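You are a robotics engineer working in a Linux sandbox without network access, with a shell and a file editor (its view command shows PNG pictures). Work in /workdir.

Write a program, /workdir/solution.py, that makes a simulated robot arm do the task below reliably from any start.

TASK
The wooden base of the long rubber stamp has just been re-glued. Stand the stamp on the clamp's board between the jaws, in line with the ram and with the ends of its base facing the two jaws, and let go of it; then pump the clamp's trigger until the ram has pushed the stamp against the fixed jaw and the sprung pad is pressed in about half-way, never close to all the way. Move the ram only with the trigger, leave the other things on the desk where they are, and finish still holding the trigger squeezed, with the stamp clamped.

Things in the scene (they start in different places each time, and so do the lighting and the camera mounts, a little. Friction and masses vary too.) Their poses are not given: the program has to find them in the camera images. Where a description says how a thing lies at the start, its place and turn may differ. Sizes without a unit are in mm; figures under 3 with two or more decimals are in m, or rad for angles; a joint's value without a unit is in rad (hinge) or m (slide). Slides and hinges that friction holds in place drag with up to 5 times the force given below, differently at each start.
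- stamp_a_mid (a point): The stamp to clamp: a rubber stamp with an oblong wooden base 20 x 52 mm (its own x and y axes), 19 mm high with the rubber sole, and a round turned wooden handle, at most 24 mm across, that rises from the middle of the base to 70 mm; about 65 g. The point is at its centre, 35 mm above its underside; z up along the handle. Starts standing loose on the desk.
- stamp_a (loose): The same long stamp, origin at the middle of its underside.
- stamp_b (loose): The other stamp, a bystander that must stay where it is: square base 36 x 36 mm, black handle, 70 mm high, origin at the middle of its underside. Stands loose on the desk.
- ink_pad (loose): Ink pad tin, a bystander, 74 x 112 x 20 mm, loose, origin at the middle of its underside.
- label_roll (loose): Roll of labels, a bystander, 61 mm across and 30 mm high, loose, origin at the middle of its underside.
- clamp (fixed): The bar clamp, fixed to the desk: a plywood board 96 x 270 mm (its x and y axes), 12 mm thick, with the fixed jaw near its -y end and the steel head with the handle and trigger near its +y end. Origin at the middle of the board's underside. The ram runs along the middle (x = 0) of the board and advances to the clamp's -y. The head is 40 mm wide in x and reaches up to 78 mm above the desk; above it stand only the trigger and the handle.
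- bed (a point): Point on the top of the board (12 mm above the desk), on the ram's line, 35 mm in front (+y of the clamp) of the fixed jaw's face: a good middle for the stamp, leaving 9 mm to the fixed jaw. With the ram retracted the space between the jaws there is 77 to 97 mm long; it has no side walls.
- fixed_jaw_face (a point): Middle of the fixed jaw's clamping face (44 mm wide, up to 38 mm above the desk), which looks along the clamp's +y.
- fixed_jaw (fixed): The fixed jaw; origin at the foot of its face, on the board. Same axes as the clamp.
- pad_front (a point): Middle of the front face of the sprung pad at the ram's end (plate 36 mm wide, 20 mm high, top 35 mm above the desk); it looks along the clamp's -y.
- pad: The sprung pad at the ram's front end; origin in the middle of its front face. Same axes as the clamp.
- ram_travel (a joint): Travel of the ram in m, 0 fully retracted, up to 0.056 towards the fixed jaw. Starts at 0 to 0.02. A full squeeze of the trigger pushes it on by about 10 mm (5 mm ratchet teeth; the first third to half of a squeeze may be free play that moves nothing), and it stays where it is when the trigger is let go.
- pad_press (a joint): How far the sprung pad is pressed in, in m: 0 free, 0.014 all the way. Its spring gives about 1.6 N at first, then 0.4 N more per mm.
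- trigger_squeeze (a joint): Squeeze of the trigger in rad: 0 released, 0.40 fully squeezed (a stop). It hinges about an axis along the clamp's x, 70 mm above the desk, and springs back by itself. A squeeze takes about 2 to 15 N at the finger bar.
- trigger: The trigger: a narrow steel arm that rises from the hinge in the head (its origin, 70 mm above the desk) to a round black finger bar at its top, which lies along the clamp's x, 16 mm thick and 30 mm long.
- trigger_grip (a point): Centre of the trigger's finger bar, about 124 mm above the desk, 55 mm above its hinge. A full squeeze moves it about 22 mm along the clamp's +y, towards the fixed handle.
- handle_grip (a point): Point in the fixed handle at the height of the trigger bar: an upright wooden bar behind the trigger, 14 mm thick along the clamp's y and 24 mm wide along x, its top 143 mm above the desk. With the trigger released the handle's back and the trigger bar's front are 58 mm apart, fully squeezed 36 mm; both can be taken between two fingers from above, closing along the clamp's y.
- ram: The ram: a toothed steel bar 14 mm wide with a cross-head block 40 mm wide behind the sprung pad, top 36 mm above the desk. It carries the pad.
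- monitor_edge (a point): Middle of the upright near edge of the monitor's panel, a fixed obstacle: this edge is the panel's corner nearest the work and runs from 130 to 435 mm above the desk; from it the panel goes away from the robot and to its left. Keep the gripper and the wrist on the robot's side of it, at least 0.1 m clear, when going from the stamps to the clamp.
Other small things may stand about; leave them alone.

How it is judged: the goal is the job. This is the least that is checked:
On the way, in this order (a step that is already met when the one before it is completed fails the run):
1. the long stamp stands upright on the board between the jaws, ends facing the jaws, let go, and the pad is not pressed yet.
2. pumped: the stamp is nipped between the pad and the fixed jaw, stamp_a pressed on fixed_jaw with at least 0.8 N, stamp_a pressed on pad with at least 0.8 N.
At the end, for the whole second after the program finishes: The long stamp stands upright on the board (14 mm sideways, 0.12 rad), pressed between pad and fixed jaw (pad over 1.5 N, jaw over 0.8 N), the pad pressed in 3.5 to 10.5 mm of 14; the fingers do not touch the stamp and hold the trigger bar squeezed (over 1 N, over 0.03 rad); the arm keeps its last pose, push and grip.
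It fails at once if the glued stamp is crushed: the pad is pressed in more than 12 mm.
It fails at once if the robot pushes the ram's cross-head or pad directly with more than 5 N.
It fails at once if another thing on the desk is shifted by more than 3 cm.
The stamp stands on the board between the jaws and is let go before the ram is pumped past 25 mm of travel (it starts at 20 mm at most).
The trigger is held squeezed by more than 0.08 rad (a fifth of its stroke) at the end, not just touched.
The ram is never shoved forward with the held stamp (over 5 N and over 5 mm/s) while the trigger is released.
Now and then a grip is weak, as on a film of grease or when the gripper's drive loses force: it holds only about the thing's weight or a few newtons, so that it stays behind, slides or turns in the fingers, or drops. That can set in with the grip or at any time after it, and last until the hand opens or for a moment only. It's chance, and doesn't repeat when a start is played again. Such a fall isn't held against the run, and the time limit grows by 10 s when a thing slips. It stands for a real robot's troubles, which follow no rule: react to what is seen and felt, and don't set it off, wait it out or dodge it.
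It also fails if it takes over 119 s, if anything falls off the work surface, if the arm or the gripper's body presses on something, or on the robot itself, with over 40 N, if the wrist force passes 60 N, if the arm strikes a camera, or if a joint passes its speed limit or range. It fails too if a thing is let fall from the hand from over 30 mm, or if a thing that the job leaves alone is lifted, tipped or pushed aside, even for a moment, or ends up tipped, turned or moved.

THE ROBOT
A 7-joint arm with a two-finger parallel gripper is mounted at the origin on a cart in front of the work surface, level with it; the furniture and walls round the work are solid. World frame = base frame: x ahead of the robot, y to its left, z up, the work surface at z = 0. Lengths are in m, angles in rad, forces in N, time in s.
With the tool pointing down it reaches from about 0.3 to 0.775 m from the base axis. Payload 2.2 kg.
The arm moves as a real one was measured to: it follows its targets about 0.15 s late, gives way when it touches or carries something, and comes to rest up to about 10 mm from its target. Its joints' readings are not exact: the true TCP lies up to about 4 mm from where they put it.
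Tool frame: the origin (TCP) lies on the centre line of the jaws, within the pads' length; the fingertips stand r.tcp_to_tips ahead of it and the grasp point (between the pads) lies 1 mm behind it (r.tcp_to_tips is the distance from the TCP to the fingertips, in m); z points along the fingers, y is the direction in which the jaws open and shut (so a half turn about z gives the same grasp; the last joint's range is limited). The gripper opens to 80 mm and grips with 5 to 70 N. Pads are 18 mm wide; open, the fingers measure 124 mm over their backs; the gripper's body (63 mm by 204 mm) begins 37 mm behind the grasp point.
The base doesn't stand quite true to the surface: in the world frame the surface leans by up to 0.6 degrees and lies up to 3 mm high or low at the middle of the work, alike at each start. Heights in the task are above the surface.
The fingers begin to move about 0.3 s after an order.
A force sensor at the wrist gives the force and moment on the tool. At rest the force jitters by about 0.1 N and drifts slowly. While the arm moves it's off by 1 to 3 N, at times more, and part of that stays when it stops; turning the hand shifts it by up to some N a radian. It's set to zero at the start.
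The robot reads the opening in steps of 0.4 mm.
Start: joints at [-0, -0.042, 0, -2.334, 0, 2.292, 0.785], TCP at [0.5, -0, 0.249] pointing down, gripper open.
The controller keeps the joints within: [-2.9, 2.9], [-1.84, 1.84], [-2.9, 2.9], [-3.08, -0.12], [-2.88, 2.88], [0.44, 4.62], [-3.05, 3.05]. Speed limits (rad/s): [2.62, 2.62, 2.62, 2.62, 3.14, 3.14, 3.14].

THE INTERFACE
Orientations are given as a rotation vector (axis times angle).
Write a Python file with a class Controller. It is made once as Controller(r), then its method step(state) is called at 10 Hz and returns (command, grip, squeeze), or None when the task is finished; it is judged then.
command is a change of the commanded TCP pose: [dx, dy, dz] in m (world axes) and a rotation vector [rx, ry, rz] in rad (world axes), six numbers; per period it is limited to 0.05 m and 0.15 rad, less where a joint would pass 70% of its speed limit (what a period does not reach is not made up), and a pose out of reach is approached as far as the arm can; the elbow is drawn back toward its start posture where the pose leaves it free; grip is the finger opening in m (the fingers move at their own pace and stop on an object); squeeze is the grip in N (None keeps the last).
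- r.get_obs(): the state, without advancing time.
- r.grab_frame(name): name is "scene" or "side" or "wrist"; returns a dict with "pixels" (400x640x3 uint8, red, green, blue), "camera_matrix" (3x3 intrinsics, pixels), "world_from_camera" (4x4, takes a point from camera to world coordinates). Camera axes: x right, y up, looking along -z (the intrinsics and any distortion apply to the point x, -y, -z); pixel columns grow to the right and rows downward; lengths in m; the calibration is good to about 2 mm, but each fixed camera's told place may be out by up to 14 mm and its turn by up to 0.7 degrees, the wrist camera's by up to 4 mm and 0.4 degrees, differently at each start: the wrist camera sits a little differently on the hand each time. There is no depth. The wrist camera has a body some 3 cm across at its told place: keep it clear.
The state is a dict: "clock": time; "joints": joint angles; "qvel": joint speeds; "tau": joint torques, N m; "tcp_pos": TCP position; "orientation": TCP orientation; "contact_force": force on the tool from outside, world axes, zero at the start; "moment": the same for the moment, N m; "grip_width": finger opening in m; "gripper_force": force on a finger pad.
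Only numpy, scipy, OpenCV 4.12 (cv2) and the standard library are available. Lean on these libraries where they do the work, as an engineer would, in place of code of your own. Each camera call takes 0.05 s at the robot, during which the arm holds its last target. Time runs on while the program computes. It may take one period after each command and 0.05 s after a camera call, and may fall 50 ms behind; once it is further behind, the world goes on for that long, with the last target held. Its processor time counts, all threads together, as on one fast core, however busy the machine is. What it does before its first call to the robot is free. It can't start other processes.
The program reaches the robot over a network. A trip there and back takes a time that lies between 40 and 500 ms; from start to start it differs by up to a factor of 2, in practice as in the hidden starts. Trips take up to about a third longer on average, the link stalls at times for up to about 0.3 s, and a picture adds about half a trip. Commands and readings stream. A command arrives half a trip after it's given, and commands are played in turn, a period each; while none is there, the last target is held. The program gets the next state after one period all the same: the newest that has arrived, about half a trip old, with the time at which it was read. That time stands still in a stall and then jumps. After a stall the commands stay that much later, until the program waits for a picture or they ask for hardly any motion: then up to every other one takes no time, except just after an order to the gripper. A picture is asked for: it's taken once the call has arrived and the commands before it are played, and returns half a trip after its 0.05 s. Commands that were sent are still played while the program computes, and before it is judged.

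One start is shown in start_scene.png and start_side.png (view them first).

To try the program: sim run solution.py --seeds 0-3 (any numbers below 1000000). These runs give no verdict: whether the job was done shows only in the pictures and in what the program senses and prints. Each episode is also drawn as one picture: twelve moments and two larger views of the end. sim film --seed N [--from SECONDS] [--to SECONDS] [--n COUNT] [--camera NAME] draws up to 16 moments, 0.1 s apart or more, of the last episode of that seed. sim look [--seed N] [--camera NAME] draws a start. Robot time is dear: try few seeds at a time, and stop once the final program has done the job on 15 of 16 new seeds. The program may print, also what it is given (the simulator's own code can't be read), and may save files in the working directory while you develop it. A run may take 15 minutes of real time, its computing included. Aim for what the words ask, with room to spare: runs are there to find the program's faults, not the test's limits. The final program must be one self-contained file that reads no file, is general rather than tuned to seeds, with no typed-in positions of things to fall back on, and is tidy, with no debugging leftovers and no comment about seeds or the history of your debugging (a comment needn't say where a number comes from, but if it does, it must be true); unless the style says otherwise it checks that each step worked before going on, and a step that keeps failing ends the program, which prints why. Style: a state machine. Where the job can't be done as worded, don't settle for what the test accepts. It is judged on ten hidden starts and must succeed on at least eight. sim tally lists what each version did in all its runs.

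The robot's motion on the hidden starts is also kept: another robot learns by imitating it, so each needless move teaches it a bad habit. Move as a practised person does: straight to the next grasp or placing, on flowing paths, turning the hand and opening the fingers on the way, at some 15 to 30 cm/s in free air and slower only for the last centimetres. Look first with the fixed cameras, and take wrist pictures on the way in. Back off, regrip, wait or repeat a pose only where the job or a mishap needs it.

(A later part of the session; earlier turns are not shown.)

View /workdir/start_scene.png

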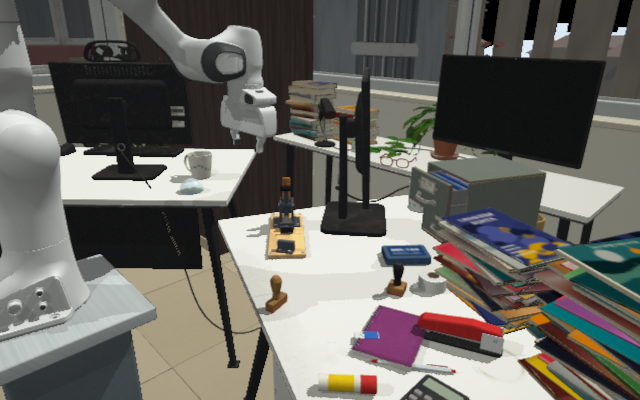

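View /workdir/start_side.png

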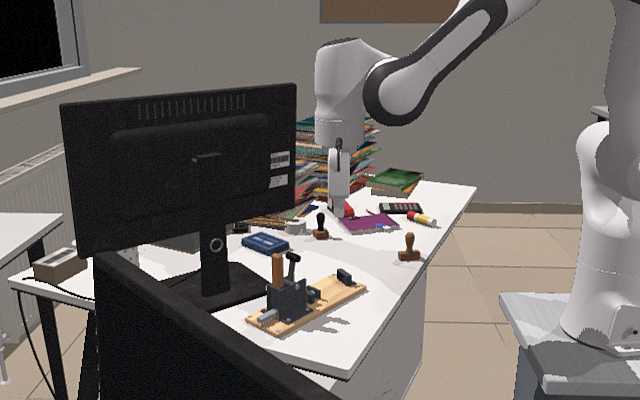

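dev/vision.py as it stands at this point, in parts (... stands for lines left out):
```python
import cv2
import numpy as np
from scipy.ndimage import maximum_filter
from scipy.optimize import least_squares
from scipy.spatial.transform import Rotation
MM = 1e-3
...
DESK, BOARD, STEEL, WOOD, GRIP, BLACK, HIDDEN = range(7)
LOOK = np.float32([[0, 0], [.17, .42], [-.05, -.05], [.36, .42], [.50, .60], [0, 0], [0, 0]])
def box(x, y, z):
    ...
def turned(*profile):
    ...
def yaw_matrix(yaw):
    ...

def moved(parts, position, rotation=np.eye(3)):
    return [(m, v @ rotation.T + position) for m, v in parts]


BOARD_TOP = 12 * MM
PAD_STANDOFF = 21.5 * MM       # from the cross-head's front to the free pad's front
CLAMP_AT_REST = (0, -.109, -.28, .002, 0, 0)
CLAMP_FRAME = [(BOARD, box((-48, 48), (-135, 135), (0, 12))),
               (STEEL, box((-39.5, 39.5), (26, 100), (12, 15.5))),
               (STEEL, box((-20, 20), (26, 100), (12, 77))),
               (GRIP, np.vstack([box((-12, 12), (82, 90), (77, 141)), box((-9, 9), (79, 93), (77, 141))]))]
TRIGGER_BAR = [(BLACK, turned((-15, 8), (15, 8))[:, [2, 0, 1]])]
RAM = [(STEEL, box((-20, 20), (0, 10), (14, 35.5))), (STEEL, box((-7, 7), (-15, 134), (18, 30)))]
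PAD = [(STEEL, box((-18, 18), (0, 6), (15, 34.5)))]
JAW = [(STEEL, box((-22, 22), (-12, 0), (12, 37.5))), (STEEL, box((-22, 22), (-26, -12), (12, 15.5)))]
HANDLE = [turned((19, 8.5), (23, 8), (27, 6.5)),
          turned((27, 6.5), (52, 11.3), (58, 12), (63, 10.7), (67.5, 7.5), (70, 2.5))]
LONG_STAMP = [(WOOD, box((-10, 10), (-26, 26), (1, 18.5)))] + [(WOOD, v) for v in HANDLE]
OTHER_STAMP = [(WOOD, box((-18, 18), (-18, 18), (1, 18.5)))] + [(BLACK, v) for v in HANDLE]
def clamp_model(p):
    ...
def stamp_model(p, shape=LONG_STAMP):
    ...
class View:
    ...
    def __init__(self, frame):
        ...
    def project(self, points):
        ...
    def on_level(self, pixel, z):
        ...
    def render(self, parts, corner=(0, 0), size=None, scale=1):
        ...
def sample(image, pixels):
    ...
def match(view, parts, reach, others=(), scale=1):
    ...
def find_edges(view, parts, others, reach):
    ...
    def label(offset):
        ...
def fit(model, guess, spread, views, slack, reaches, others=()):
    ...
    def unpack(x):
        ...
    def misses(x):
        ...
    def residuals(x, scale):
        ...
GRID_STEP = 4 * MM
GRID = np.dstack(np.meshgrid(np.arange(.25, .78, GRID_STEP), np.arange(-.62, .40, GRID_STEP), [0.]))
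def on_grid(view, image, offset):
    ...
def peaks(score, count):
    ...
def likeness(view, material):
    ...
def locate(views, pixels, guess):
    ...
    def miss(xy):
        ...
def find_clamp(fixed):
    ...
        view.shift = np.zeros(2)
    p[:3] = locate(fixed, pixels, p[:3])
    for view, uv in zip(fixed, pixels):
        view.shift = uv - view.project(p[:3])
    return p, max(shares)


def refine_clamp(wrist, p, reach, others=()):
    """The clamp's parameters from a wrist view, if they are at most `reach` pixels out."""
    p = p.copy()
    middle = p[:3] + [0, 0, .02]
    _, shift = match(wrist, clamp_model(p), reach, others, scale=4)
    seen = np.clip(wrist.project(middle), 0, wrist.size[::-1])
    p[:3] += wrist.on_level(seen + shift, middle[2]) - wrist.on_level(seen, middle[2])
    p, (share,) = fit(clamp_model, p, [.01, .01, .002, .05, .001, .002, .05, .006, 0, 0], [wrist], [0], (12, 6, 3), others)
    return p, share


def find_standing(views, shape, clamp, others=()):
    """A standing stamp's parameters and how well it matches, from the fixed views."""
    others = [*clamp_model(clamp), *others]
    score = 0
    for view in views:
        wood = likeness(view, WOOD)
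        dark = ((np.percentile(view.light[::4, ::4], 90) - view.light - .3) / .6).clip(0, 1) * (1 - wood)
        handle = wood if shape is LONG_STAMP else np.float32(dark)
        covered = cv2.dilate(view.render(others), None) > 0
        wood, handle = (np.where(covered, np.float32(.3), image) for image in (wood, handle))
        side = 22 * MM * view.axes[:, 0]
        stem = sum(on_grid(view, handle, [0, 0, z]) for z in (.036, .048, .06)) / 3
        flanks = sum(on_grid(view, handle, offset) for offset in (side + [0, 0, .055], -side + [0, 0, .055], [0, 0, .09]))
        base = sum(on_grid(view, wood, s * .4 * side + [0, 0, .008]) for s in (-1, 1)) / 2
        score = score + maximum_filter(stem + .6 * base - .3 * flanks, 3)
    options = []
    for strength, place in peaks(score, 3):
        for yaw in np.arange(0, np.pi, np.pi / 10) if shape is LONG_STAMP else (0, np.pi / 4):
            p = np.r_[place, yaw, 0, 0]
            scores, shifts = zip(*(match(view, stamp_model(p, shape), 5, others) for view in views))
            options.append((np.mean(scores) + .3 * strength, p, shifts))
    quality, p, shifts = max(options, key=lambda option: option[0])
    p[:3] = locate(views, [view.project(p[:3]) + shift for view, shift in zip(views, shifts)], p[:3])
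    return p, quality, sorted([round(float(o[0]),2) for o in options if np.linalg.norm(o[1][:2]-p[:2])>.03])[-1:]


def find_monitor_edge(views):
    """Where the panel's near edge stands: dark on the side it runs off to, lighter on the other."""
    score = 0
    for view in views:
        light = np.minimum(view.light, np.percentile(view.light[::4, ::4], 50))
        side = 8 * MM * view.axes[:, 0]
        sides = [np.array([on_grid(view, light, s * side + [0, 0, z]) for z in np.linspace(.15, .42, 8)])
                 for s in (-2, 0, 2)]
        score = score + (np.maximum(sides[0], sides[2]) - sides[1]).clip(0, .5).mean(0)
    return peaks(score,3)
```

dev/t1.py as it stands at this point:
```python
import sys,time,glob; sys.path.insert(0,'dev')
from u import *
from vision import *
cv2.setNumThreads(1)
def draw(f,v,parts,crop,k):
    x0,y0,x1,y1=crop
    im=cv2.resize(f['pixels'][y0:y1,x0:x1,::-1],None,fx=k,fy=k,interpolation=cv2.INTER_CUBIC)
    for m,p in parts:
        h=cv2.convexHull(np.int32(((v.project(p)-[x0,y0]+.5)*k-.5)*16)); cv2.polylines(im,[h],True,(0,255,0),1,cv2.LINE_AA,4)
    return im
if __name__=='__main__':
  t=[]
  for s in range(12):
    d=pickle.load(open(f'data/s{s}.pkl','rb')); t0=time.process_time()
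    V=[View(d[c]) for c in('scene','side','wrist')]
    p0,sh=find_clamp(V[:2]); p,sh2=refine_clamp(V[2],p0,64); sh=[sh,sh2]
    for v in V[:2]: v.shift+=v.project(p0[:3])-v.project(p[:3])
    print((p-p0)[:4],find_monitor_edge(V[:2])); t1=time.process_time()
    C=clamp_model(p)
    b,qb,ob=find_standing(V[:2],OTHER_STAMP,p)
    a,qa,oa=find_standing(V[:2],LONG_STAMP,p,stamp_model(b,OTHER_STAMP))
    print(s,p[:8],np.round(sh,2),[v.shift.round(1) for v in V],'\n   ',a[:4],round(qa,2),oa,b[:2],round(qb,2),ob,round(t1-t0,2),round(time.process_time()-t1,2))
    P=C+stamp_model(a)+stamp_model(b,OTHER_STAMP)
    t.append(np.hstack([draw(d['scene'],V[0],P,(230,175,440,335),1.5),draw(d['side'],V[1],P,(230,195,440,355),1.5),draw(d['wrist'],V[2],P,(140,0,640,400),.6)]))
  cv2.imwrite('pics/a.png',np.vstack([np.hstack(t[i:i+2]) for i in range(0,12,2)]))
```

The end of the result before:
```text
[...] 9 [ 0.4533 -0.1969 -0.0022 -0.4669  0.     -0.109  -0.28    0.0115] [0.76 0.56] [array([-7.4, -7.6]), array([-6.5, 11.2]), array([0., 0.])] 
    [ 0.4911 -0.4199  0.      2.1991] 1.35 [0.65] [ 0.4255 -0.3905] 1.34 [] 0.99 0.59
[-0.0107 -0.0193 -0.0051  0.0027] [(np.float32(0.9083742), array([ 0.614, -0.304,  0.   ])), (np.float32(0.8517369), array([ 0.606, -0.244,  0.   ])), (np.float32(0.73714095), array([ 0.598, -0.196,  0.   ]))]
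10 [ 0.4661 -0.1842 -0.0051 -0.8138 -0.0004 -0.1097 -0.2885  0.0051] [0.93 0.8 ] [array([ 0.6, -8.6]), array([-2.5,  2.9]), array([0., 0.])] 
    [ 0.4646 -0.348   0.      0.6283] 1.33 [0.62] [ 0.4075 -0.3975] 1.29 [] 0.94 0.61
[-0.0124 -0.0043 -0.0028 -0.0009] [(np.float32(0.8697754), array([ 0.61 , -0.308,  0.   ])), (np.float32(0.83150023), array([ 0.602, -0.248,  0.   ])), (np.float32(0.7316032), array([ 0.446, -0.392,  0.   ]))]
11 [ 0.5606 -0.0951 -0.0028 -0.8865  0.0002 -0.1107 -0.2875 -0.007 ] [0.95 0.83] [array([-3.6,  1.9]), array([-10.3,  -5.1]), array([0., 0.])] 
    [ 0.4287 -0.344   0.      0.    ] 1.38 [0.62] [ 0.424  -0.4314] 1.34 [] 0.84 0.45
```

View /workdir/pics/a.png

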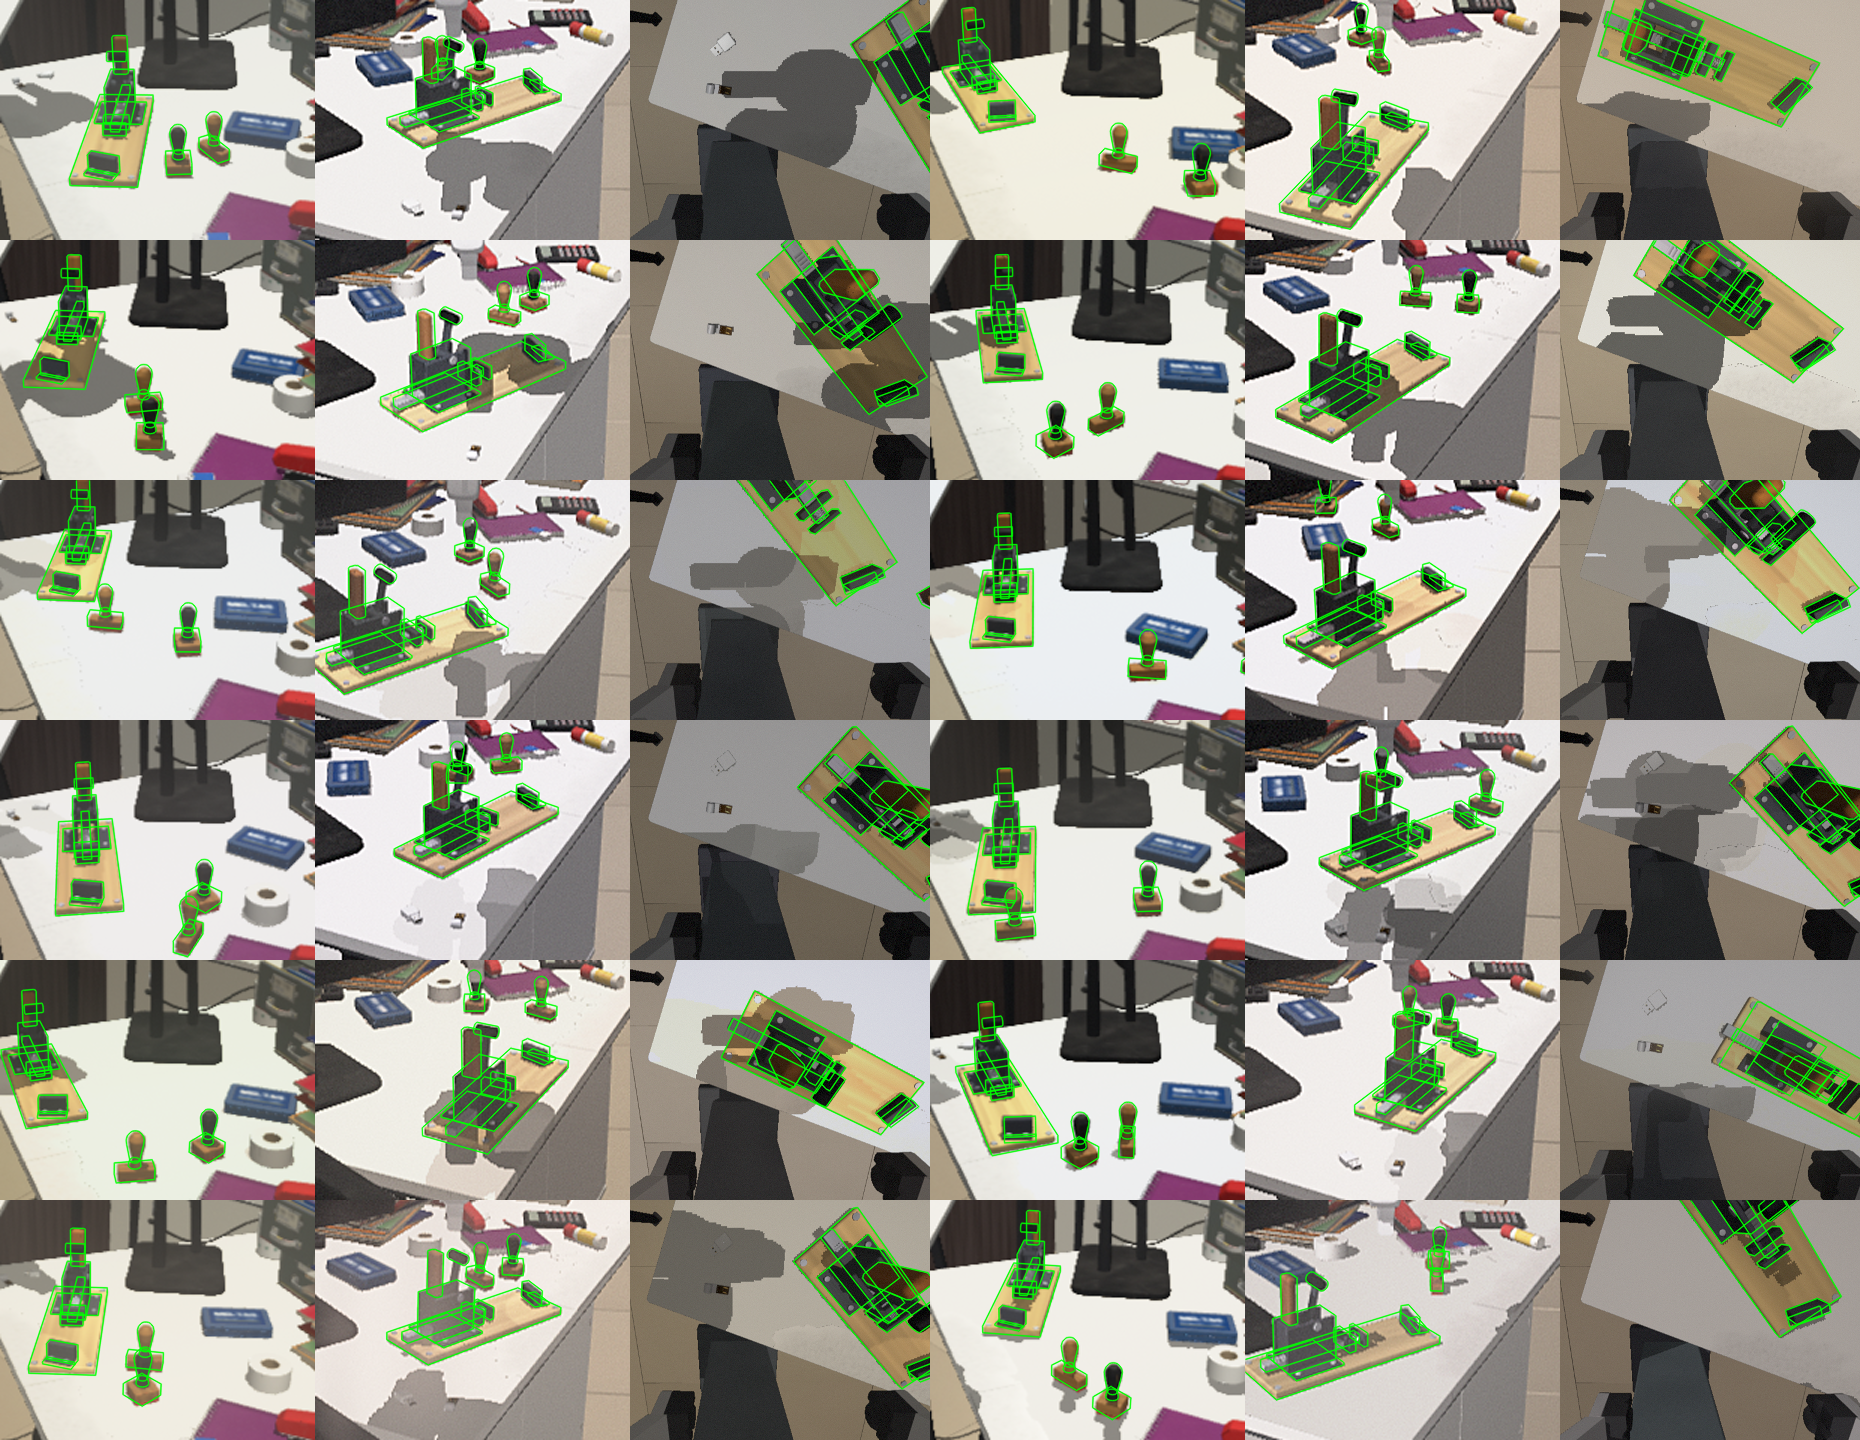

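```bash
cd /workdir; python3 - <<'E'
s=open('dev/vision.py').read()
a=s.index('def refine_clamp'); b=s.index('def find_standing')
s=s[:a]+'''def slid(view, p, parts, shift):
    """The parameters of a model moved level so that its picture moves by `shift` pixels."""
    middle = np.vstack([v for _, v in parts]).mean(0)
    seen = np.clip(view.project(middle), 0, view.size[::-1])
    return np.r_[p[:3] + view.on_level(seen + shift, middle[2]) - view.on_level(seen, middle[2]), p[3:]]


def refine_clamp(wrist, p, reaches, others=()):
    """The clamp's parameters from a wrist view, and the share of its outline found."""
    for reach in reaches:
        parts = clamp_model(p)
        p = slid(wrist, p, parts, match(wrist, parts, reach, others, scale=4)[1])
    spread = [.005, .005, .002, .03, .001, .002, .05, .006, 0, 0]
    p, (share,) = fit(clamp_model, p, spread, [wrist], [0], (12, 6, 3), others)
    return p, share


def refine_stamp(wrist, p, reach, turns, others=()):
    """A standing long stamp's parameters from a wrist view, and the share of its outline found."""
    for reach in (reach, 15):
        guesses = [p + [0, 0, 0, turn, 0, 0] for turn in turns]
        matches = [match(wrist, stamp_model(q), reach, others, scale=3) for q in guesses]
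        best = np.argmax([score for score, _ in matches])
        p = slid(wrist, guesses[best], stamp_model(p), matches[best][1])
    p, (share,) = fit(stamp_model, p, [.005, .005, .002, .2, 0, 0], [wrist], [0], (8, 4, 3), others)
    return p, share


'''+s[b:]
a=s.index('def find_monitor_edge')
s=s[:a]+'''def find_monitor_edge(views):
    """Where the panel's near edge stands: an upright dark line, lighter to a side and above."""
    score = 0
    for view in views:
        light = np.minimum(view.light, np.percentile(view.light[::4, ::4], 50))
        side = 16 * MM * view.axes[:, 0]
        left, line, right = (np.array([on_grid(view, light, s * side + [0, 0, z]) for z in np.linspace(.15, .42, 6)])
                             for s in (-1, 0, 1))
        score = score + (np.maximum(left, right) - line).clip(0, .5).mean(0)
        score = score + .5 * (on_grid(view, light, [0, 0, .46]) - line[-1]).clip(0, .5)
    return GRID[np.unravel_index(cv2.blur(score, (3, 3)).argmax(), score.shape)]
'''
s=s.replace(", sorted([round(float(o[0]),2) for o in options if np.linalg.norm(o[1][:2]-p[:2])>.03])[-1:]","").replace("(0, -.109, -.28, .002, 0, 0)","(0, -.110, -.29, .002, 0, 0)")
open('dev/vision.py','w').write(s)
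s=open('dev/t1.py').read()
s=s.replace("p0,64)","p0,(80,32))").replace("b,qb,ob=","b,qb=").replace("a,qa,oa=","a,qa=").replace("oa,","").replace("ob,","")
open('dev/t1.py','w').write(s)
E
export OPENBLAS_NUM_THREADS=1; python3 dev/t1.py | cut -c1-110
cat > dev/motion.py <<'E'


# ---------------------------------------------------------------- motion planning
# A hand pose is (x, y, z, yaw, pitch, roll), all angles zero when it points down as at the start.
PERIOD = 0.1
DOWN = Rotation.from_euler("x", np.pi)


def attitude(pose):
    return Rotation.from_euler("ZYX", np.asarray(pose)[..., 3:]) * DOWN


def wrapped(angle, period=2 * np.pi):
    return (angle + period / 2) % period - period / 2


def fingers(width):
    """The fingers' outline in the tool frame."""
    w = width / 2 / MM
    finger = np.vstack([box((-11, 11), (w - 1, w + 12), (9,)), box((-15, 15), (w - 1, w + 27), (-40,))])
    return [(HIDDEN, finger), (HIDDEN, finger * [1, -1, 1])]


def hand_boxes(width, holding):
    """Lower and upper corners of the boxes round fingers, body, camera, wrist and held stamp."""
    w = width / 2 / MM
    boxes = [[(-11, w, -38), (11, w + 22, 8)], [(-11, -w - 22, -38), (11, -w, 8)],
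             [(-32, -102, -160), (32, 102, -38)], [(30, -42, -102), (92, -6, -65)], [(-55, -55, -330), (55, 55, -160)]]
    return MM * np.array(boxes + [[(-24, -24, 0), (24, 24, GRASP_HEIGHT / MM)]] * holding)


def clearance(poses, boxes, points):
    """Per hand pose, the distance from the hand to the nearest of the points."""
    local = ((points - poses[:, None, :3]) @ attitude(poses).as_matrix())[:, :, None]
    gap = np.maximum(boxes[:, 0] - local, local - boxes[:, 1]).clip(0)
    return np.sqrt((gap * gap).sum(3).min((1, 2)))


def curve(start, end, rise, drop, bow, count):
    """Poses along a curve that leaves upwards, arrives downwards and bows out level."""
    u = np.linspace(0, 1, count)[:, None]
    first, second = start.copy(), end.copy()
    first[:3] += bow + [0, 0, rise]
    second[:3] += bow + [0, 0, drop]
    return (1 - u) ** 3 * start + 3 * u * (1 - u) ** 2 * first + 3 * u * u * (1 - u) * second + u ** 3 * end


def plan(start, end, boxes, obstacles, floor):
    """The shortest curve that keeps each obstacle's margin, except where its ends do not.

    `obstacles` lists (points, margin); `floor` is the least height of the TCP on the way."""
    inward = -(start[:3] + end[:3]) * [1, 1, 0]
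    inward /= np.linalg.norm(inward)

    def cost(shape):
        poses = curve(start, end, shape[0], shape[1], shape[2] * inward, 16)
        near, far = (np.linalg.norm(poses[:, :2] - p[:2], axis=1) for p in (start, end))
        total = np.linalg.norm(np.diff(poses[:, :3], axis=0), axis=1).sum()
        for gap, margin, slope in [(clearance(poses, boxes, points), margin, .3) for points, margin in obstacles] + [
                (poses[:, 2], floor, 1.5)]:
            need = np.minimum(margin, np.minimum(gap[0] + slope * near, gap[-1] + slope * far))
            total += 6 * (need - gap).clip(0).max()
        return total

    shape = np.zeros(3)
    best = cost(shape)
    for step in (.06, .03, .015):
        improved = True
        while improved:
            improved = False
            for change in step * np.array([[1, 0, 0], [0, 1, 0], [1, 1, 0], [0, 0, 1], [-1, 0, 0], [0, -1, 0], [0, 0, -1]]):
                trial = shape + change
                if trial.min() > -1e-9 and trial.max() < .25 and (value := cost(trial)) < best:
                    shape, best, improved = trial, value, True
    return curve(start, end, shape[0], shape[1], shape[2] * inward, 60)


def timed(poses, speed):
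    """One pose per period along a path, easing in and out; `speed` is the peak, in m/s."""
    steps = np.diff(poses, axis=0)
    length = np.hypot(np.linalg.norm(steps[:, :3], axis=1), np.linalg.norm(steps[:, 3:], axis=1) * speed / TURN_SPEED)
    length = np.r_[0, np.cumsum(length + 1e-9)]
    count = max(3, int(np.ceil((length[-1] / speed + EASE_TIME) / PERIOD)))
    t = (np.arange(count) + .5) * PERIOD
    pace = np.sin(np.pi / 2 * (np.minimum(t, t[::-1]) / EASE_TIME).clip(0, 1)) ** 2
    along = np.cumsum(pace) / pace.sum() * length[-1]
    return np.array([np.interp(along, length, column) for column in poses.T]).T
E
cat > dev/ctl.py <<'E'


# ---------------------------------------------------------------- the task
FREE_SPEED, NEAR_SPEED, TURN_SPEED, EASE_TIME = 0.28, 0.09, 1.3, 0.5
LAG = 6                        # periods from a command until its result is read
GRASP_HEIGHT = 50 * MM         # of the TCP above the stamp's underside
STAMP_OPENING, STAMP_FORCE = 56 * MM, 30.0
HANDLE_BACK = 93 * MM          # in the clamp's y
TRIGGER_HEIGHT = 123 * MM
SPAN_RELEASED, SPAN_SQUEEZED = 58 * MM, 36 * MM
TRIGGER_FORCE = 30.0


class Controller:
    """A state machine. Each state is a generator that yields once per period and returns the next state."""

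    def __init__(self, r):
        cv2.setNumThreads(1)
        self.r = r
        self.state = r.get_obs()
        self.goal = np.r_[self.state["tcp_pos"], 0, 0, 0]
        self.sent = [(self.state["tcp_pos"].copy(), Rotation.from_rotvec(self.state["orientation"]))] * LAG
        self.trim = np.zeros(6)
        self.goals = [self.goal] * LAG
        self.tracking = True
        self.grip, self.force = 0.08, STAMP_FORCE
        self.machine = self.run()

    def run(self):
        state = self.survey
        while state:
            self.note(state.__name__)
            state = yield from state()

    def note(self, *a): pass

    def step(self, state):
        self.state = state
        if next(self.machine, True):
            return None
        return self.command(), self.grip, self.force

    def command(self):
        """The step to the goal, trimmed by how far the arm is seen to stay off its targets."""
        position, turn = self.sent[-LAG]
        moving = self.goal - self.goals[-LAG - 1 if len(self.goals) > LAG else 0]
        if self.tracking:
            off = np.r_[position - self.state["tcp_pos"],
                        (turn * Rotation.from_rotvec(self.state["orientation"]).inv()).as_rotvec()]
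            pace = abs(np.r_[moving[:3] / .008, [np.abs(moving[4:]).max() / .03] * 2, moving[3] / .03])
            gain = .3 / (1 + pace ** 2) / (1 + (np.linalg.norm(moving[:3]) / .07) ** 2)
            self.trim = (self.trim + gain * (off - self.trim)).clip(-np.r_[[.015] * 3, [.05] * 3], np.r_[[.015] * 3, [.05] * 3])
        target = self.goal[:3] + self.trim[:3], Rotation.from_rotvec(self.trim[3:]) * attitude(self.goal)
        change = np.r_[target[0] - self.sent[-1][0], (target[1] * self.sent[-1][1].inv()).as_rotvec()]
        change /= max(1, np.linalg.norm(change[:3]) / .049, np.linalg.norm(change[3:]) / .149)
        self.sent.append((self.sent[-1][0] + change[:3], Rotation.from_rotvec(change[3:]) * self.sent[-1][1]))
        self.goals.append(self.goal)
        return change

    def follow(self, poses, speed):
        for self.goal in timed(poses, speed):
            yield

    def travel(self, end, holding=False, extra=()):
        boxes = hand_boxes(self.grip if not holding else .024, holding)
        floor = self.clamp[2] + (GRASP_HEIGHT + .045 if holding else .09)
        yield from self.follow(plan(self.goal, end, boxes, [*self.obstacles(), *extra], floor), FREE_SPEED)

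    def descend(self, end):
        """Line up during the first part of the way, then go straight down."""
        u = np.linspace(0, 1, 30)[:, None]
        poses = self.goal + (end - self.goal) * (1 - (1 - (2 * u).clip(0, 1)) ** 2)
        poses[:, 2] = np.linspace(self.goal[2], end[2], 30)
        yield from self.follow(poses, NEAR_SPEED)

    def wait(self, done, seconds):
        for _ in range(round(seconds / PERIOD)):
            if done():
                return True
            yield
        return done()

    def arrived(self, within):
        return np.linalg.norm(self.state["tcp_pos"] - self.goal[:3]) < within

    def look(self, name="wrist"):
        view = View(self.r.grab_frame(name))
        self.state = self.r.get_obs()
        self.sent += self.sent[-1:] * 3
        self.goals += self.goals[-1:] * 3
        return view

    def on_clamp(self, x, y, z):
        return self.clamp[:3] + yaw_matrix(self.clamp[3]) @ [x, y, z]

    def obstacles(self):
        clamp = np.vstack([box((-20, 20), (26, 63, 100), (78,)), box((-12, 12), (79, 93), (110, 143)),
                           box((-15, 15), (35, 50), (105, 132)), box((-20, 0, 20), (-118, -104, -25, 10), (38,))])
        other = turned((19, 25), (45, 12), (68, 12))[::3] + self.other[:3]
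        panel = np.array([self.monitor + [d, d, z] for d in (0, .04, .08) for z in (.13, .17, .21, .26, .32, .4)])
        return [(clamp @ yaw_matrix(self.clamp[3]).T + self.clamp[:3], .03), (other, .03), (panel, .1)]

    def bed(self):
        return self.on_clamp(0, self.clamp[5] + 37 * MM, BOARD_TOP)

    def choose_yaw(self):
        """The hand's yaw for the grasp: room at both ends of the carry, and the least turning."""
        yaw, across = (a.ravel() for a in np.meshgrid(np.radians(np.arange(-100, 151, 5.)), [0.]))
        across = (yaw - self.stamp[3]) % np.pi
        level = np.zeros((len(yaw), 2))
        grasp = np.c_[np.tile(self.stamp[:3] + [0, 0, GRASP_HEIGHT], (len(yaw), 1)), yaw, level]
        place = np.c_[np.tile(self.bed() + [0, 0, GRASP_HEIGHT], (len(yaw), 1)), self.clamp[3] + across, level]
        cost = abs(yaw - self.goal[3]) + abs(place[:, 3] - yaw) + np.pi - across + 20 * (abs(across - np.pi / 2) - .8).clip(0)
        boxes = hand_boxes(STAMP_OPENING, False)
        for points, margin in self.obstacles():
            cost += 3 * (1 - clearance(grasp, boxes, points) / min(margin, .06)).clip(0) ** 2 * 4
        return yaw[cost.argmin()]

    # ---- states
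    def survey(self):
        fixed = [self.look("scene"), self.look("side")]
        wrist = self.look()
        rough, share = find_clamp(fixed)
        self.clamp, share2 = refine_clamp(wrist, rough, (80, 32))
        for view in fixed:
            view.shift += view.project(rough[:3]) - view.project(self.clamp[:3])
        self.monitor = find_monitor_edge(fixed)
        self.other, q1 = find_standing(fixed, OTHER_STAMP, self.clamp)
        self.stamp, q2 = find_standing(fixed, LONG_STAMP, self.clamp, stamp_model(self.other, OTHER_STAMP))
        self.stamp[2] = self.clamp[2]
        self.note(self.clamp, share, share2, self.monitor, self.other[:2], q1, self.stamp, q2)
        yield
        return self.approach

    def approach(self):
        self.grip = STAMP_OPENING
        yield from self.travel(np.r_[self.stamp[:3] + [0, 0, .105], self.choose_yaw(), 0, 0])
        yield
        view = self.look()
        self.stamp, share = refine_stamp(view, self.stamp, 75, (-.4, 0, .4), stamp_model(self.other, OTHER_STAMP))
        self.note(self.stamp, share, self.goal, ('draw', stamp_model(self.stamp)))
        return self.grasp

    def grasp(self):
        yield from self.descend(np.r_[self.stamp[:3] + [0, 0, GRASP_HEIGHT], self.goal[3:]])
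        yield from self.wait(lambda: self.arrived(.004), 1.5)
        self.grip = 0.0
        yield from self.wait(lambda: self.state["gripper_force"] > 10, 2)
        self.tracking = False
        tool = Rotation.from_rotvec(self.state["orientation"])
        self.note(self.state["tcp_pos"] - self.goal[:3], self.state["grip_width"])
        self.held_at = np.array([0, 0, self.state["tcp_pos"][2] - self.stamp[2]])
        self.across = (self.goal[3] - self.stamp[3]) % np.pi
        return self.carry

    def carry(self):
        self.tracking = True
        yield from self.travel(np.r_[self.bed() + [0, 0, GRASP_HEIGHT + .045], self.clamp[3] + self.across, 0, 0], True)
        yield
        view = self.look()
        tool = Rotation.from_rotvec(self.state["orientation"]).as_matrix()
        hand = moved(fingers(self.state["grip_width"]), self.state["tcp_pos"], tool)
        p = np.r_[self.state["tcp_pos"] + tool @ self.held_at, self.clamp[3], 0, 0]
        clamp, share = refine_clamp(view, self.clamp, (), hand + stamp_model(p))
        q, shares = fit(stamp_model, p, [.003, .003, .002, .1, .03, .03], [view], [0], (10, 5, 3), hand + clamp_model(clamp))
        self.note(clamp - self.clamp, share, q - p, shares, self.state["grip_width"], ('draw', hand + stamp_model(q) + clamp_model(clamp)))
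        self.clamp = np.r_[clamp[:2], self.clamp[2], clamp[3:]]
        return self.place

    def place(self):
        yield from self.descend(np.r_[self.bed() + self.held_at - [0, 0, .002], self.clamp[3] + self.across, 0, 0])
        self.tracking = False
        yield from self.wait(lambda: False, 1)
        self.grip = STAMP_OPENING
        yield from self.wait(lambda: self.state["grip_width"] > .04, 2)
        self.stamp = np.r_[self.bed(), self.clamp[3], 0, 0]
        return self.reach_trigger

    def at_trigger(self, width, height=TRIGGER_HEIGHT):
        return np.r_[self.on_clamp(0, HANDLE_BACK - width / 2, height), self.clamp[3] + np.pi, 0, 0]

    def reach_trigger(self):
        self.tracking = True
        self.grip = 0.08
        stamp = turned((40, 12), (68, 12))[::4] + self.stamp[:3]
        yield from self.travel(self.at_trigger(SPAN_RELEASED, .172), extra=[(stamp, .03)])
        yield
        view = self.look()
        clamp, share = refine_clamp(view, self.clamp, (), stamp_model(self.stamp))
        stamp, share2 = refine_stamp(view, self.stamp, 24, (-.2, 0, .2), clamp_model(clamp))
        self.note(clamp - self.clamp, share, stamp - self.stamp, share2, ('draw', stamp_model(stamp) + clamp_model(clamp)))
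        self.clamp, self.stamp = clamp, stamp
        yield from self.descend(self.at_trigger(SPAN_RELEASED))
        yield from self.wait(lambda: self.arrived(.003), 1.5)
        return self.pump

    def pump(self):
        self.force = TRIGGER_FORCE
        self.grip = .060
        yield from self.wait(lambda: False, 1.2)
        self.tracking = False
        def go(w, n):
            ws = np.linspace(self.grip, w, n + 1)[1:]
            for x in ws:
                self.grip = x
                self.goal = self.at_trigger(min(max(x, .036), .058))
                yield
            yield from self.wait(lambda: False, 1)
        for w, n in ((.034, 1), (.06, 1), (.034, 6), (.06, 6), (.034, 15), (.06, 4), (.046, 4), (.043, 1), (.040, 1), (.06, 4)):
            yield from go(w, n)
            view = self.look()
            self.clamp[9] = (.058 - min(self.state["grip_width"], .058)) / .055
            self.note(self.state["grip_width"], self.state["gripper_force"], self.state["contact_force"], ('draw', clamp_model(self.clamp)))
        return None
E
cat > dev/wrap.py <<'E'

import pickle as _pk, time as _tm, builtins as _b
np.set_printoptions(precision=4, suppress=True, linewidth=200)
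_Base = Controller
class _R:
    def __init__(s, r, c): s.r, s.c = r, c
    def __getattr__(s, k): return getattr(s.r, k)
    def grab_frame(s, n):
        f = s.r.grab_frame(n); s.c.frames.append(dict(name=n, f=f, st=s.r.get_obs(), draw=[])); return f
class Controller(_Base):
    def __init__(s, r):
        s.frames, s.log, s.cur = [], [], ''
        _Base.__init__(s, _R(r, s))
    def note(s, *a):
        if a and isinstance(a[-1], tuple) and a[-1][0] == 'draw':
            s.frames[-1]['draw'] += a[-1][1]; a = a[:-1]
        if len(a) == 1 and isinstance(a[0], str): s.cur = a[0]
        print('%.1f' % s.state['clock'], *[np.round(x, 4) if not isinstance(x, str) else x for x in a])
    def step(s, st):
        try:
            out = _Base.step(s, st)
        except Exception:
            import traceback; traceback.print_exc(); print(traceback.format_exc()); out = None
        s.log.append((st, s.goal.copy(), s.trim.copy(), s.grip, s.cur))
        if out is None: _pk.dump((s.log, s.frames), open('/workdir/data/last_%d.pkl' % _tm.time_ns(), 'wb'))
        return out
E
cat > dev/go.sh <<'E'
#!/bin/bash
# usage: go.sh seed...
cd /workdir
cat dev/vision.py dev/motion.py dev/ctl.py dev/wrap.py $EXTRA > dev/built.py
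for s in "$@"; do sim run dev/built.py --seeds $s; mv data/last_*.pkl data/r$s.pkl; done
E
chmod +x dev/go.sh
cat > dev/show.py <<'E'
import sys; sys.path.insert(0,'dev')
from t1 import *
ims=[]
for a in sys.argv[1:]:
    s,_,idx=a.partition(':')
    log,fr=pickle.load(open(f'data/r{s}.pkl','rb'))
    fr=[fr[int(i)] for i in idx.split(',')] if idx else fr[3:]
    for x in fr:
        im=draw(x['f'],View(x['f']),x['draw'],(0,0,640,400),1); cv2.putText(im,'%s %.1f'%(s,x['st']['clock']),(5,20),0,.6,(0,0,255),2); ims.append(im)
while len(ims)%3: ims.append(ims[0]*0)
cv2.imwrite('pics/a.png',np.vstack([np.hstack(ims[i:i+3]) for i in range(0,len(ims),3)]))
E
dev/go.sh 3; python3 dev/show.py 3
```

View /workdir/pics/a.png

```text
[-0.0056 -0.0161 -0.0026  0.0014] [ 0.614 -0.312  0.   ]
0 [ 0.4797 -0.2512 -0.0026 -0.8872  0.     -0.11   -0.29    0.0036] [0.9  0.83] [array([ 0.1, -5.3]), array([-
    [ 0.5412 -0.3989  0.      2.8274] 1.48 [ 0.4766 -0.386 ] 1.4 0.77 0.42
[ 0.      0.0065 -0.0019  0.0049] [ 0.61  -0.304  0.   ]
1 [ 0.5357 -0.0345 -0.0019 -0.3723 -0.0006 -0.1094 -0.3211  0.0008] [0.93 0.9 ] [array([ 1.8, -2.3]), array([ 
    [ 0.5213 -0.3724  0.      0.3142] 1.76 [ 0.5564 -0.4909] 1.51 0.63 0.39
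[-0.0115 -0.028  -0.0027 -0.0032] [ 0.61  -0.308  0.   ]
2 [ 0.4964 -0.1304 -0.0027 -0.8511 -0.0001 -0.1112 -0.2981  0.0073] [0.85 0.86] [array([-4.5, -3.2]), array([-
    [ 0.4482 -0.3602  0.      0.9425] 1.55 [ 0.3963 -0.423 ] 1.2 0.62 0.39
[ 0.0039  0.0053 -0.0014  0.0087] [ 0.61 -0.3   0.  ]
3 [ 0.5313 -0.0775 -0.0014 -0.5782 -0.0002 -0.1103 -0.2962 -0.0025] [0.94 0.9 ] [array([-3.1,  0.2]), array([ 
    [ 0.4744 -0.3813  0.      1.5708] 1.63 [ 0.385  -0.3714] 1.48 0.61 0.4
[ 0.0036 -0.012  -0.0036 -0.0056] [ 0.618 -0.296  0.   ]
4 [ 0.5765 -0.0695 -0.0036 -0.857   0.0003 -0.1095 -0.2888 -0.0052] [0.94 0.83] [array([-4.9, -1.7]), array([0
    [ 0.4674 -0.2627  0.      0.6283] 1.57 [ 0.5135 -0.3917] 1.48 0.62 0.41
[ 0.0033 -0.0044 -0.0032 -0.0058] [ 0.614 -0.3    0.   ]
5 [ 0.5262 -0.1149 -0.0032 -0.7477  0.0001 -0.1103 -0.3024  0.0121] [0.84 0.87] [array([-2.7, -1. ]), array([ 
    [ 0.5249 -0.4255  0.      0.6283] 1.74 [ 0.6386 -0.5364] 0.97 0.64 0.41
[ 0.0001 -0.0159 -0.0015 -0.0028] [ 0.61 -0.3   0.  ]
6 [ 0.4751 -0.1963 -0.0015 -0.6907  0.     -0.11   -0.2899  0.0007] [0.91 0.78] [array([-4.1, -7. ]), array([1
    [ 0.4336 -0.4473  0.      1.885 ] 1.42 [ 0.5185 -0.4014] 1.63 0.61 0.41
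[-0.0021 -0.0069 -0.0025  0.0047] [ 0.614 -0.304  0.   ]
7 [ 0.4703 -0.1944 -0.0025 -0.7693 -0.0003 -0.1107 -0.2811 -0.0022] [0.88 0.8 ] [array([-2.5, -0.7]), array([-
    [ 0.3517 -0.3476  0.      0.9425] 1.22 [ 0.5266 -0.438 ] 1.49 0.63 0.42
[ 0.002   0.0203 -0.0013  0.0001] [ 0.606 -0.296  0.   ]
8 [ 0.4668 -0.1014 -0.0013 -0.4647 -0.0007 -0.1115 -0.298   0.0105] [0.87 0.87] [array([ 4. , -2.3]), array([ 
    [ 0.3934 -0.4018  0.      0.9425] 1.45 [ 0.5092 -0.4339] 1.41 0.64 0.41
[-0.0082 -0.0364 -0.0016 -0.0011] [ 0.614 -0.304  0.   ]
9 [ 0.4591 -0.1852 -0.0016 -0.4663  0.     -0.11   -0.29    0.013 ] [0.77 0.82] [array([-6. , -4.9]), array([-
    [ 0.5001 -0.4088  0.      2.1991] 1.38 [ 0.4331 -0.3813] 1.34 0.61 0.4
[-0.0108 -0.0194 -0.0052  0.0024] [ 0.61 -0.3   0.  ]
10 [ 0.4661 -0.1842 -0.0052 -0.8139 -0.0003 -0.11   -0.2976  0.005 ] [0.93 0.8 ] [array([ 0.6, -8.6]), array([
    [ 0.4646 -0.348   0.      0.6283] 1.33 [ 0.4075 -0.3975] 1.29 0.64 0.43
[-0.0124 -0.0044 -0.003  -0.0007] [ 0.61 -0.3   0.  ]
11 [ 0.5606 -0.0951 -0.003  -0.8862  0.0003 -0.1108 -0.2903 -0.007 ] [0.95 0.83] [array([-3.6,  1.7]), array([
    [ 0.4285 -0.346   0.      0.    ] 1.4 [ 0.4248 -0.432 ] 1.33 0.67 0.43
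seed 3: ran (36.86 s, 0.44 s of it while the program computed)
  peaks (forces smoothed over 0.04 s; joint_speed as a share of its limit): {'wrist_N': 14.93, 'joint_speed': 0.33}
  printed:
    0.0 survey
    0.9 [ 0.5313 -0.0775 -0.0014 -0.5782 -0.0002 -0.1103 -0.2962 -0.0025  0.      0.    ] 0.9394 0.9036 [ 0.61 -0.3   0.  ] [ 0.385  -0.3714] 1.4786 [ 0.4744 -0.3813 -0.0014  1.5708  0.      0.    ] 1.6334
    1.4 approach
    4.1 [ 0.4736 -0.3853  0.0008  1.3269  0.      0.    ] 0.839 [ 0.4744 -0.3813  0.1036  0.6109  0.      0.    ]
    4.1 grasp
    6.7 [ 0.0012 -0.0009  0.0006] 0.0215
    6.7 carry
    9.5 [ 0.003   0.0017  0.001  -0.0008  0.0006 -0.0009 -0.0016 -0.0015  0.      0.    ] 0.6278 [ 0.0005  0.0009 -0.0005 -0.0618  0.0265 -0.0268] [0.8667] 0.0215
    9.5 place
    12.5 reach_trigger
    14.5 [-0.0004 -0.0017  0.0001  0.0013 -0.0003 -0.0017 -0.006  -0.0005  0.      0.    ] 0.7387 [-0.0013 -0.0027  0.0021 -0.0094  0.      0.    ] 0.8119
    16.0 pump
    18.8 0.0355 29.9169 [-0.7131 -0.1852  2.8939]
    20.2 0.0601 0.0 [-0.6751 -0.4196 -0.3296]
    22.2 0.0355 29.8359 [ 0.9128 -0.4415 -0.8693]
    24.2 0.0601 0.2498 [-1.067  -0.8268 -0.7045]
    27.1 0.0355 29.8724 [ 1.6171 -0.9641 -3.2365]
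    28.9 0.0601 0.3093 [-0.8692 -0.7211 -0.9763]
    30.7 0.0465 13.6112 [ 5.8286 -0.16   -7.11  ]
    32.2 0.0435 13.1275 [ 5.5024 -0.2033 -7.1249]
    33.6 0.0404 12.7169 [ 5.5077 -0.009  -6.6823]
    35.5 0.0601 0.3845 [-0.6257 -0.6472 -1.1618]
seed 3 drawn, picture: /workdir/pics/film_16_3.png
1 run
```

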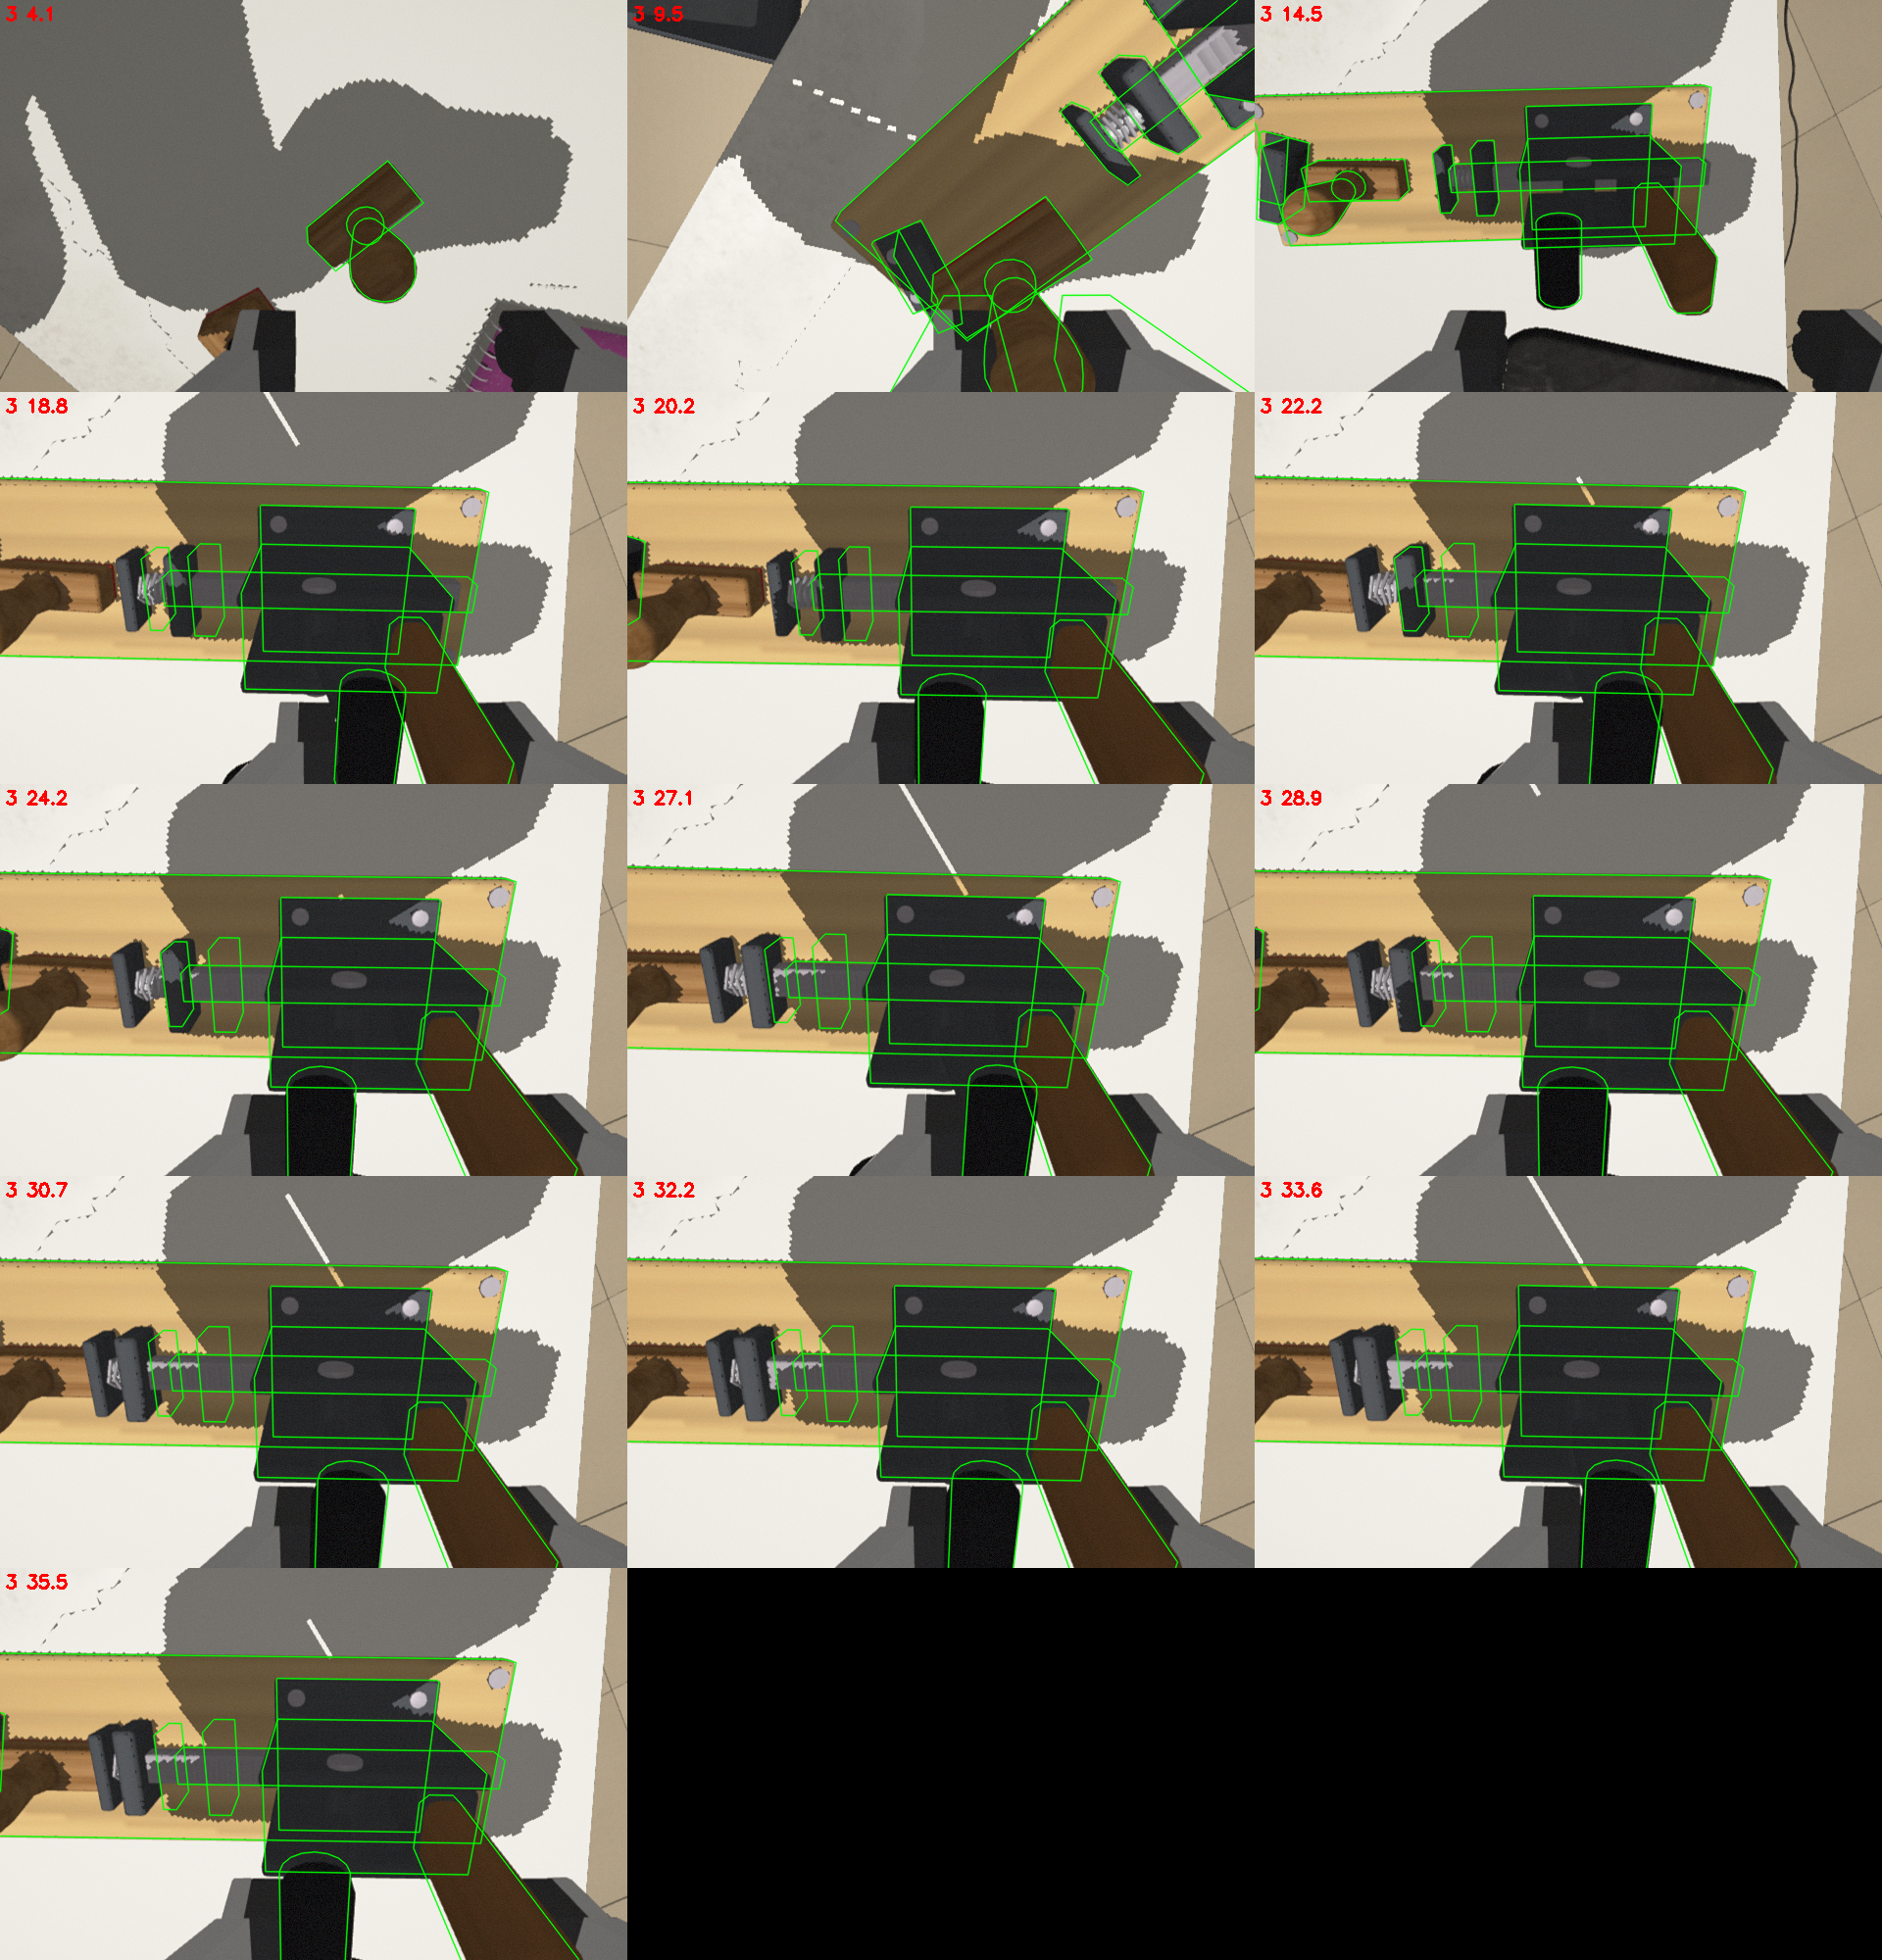

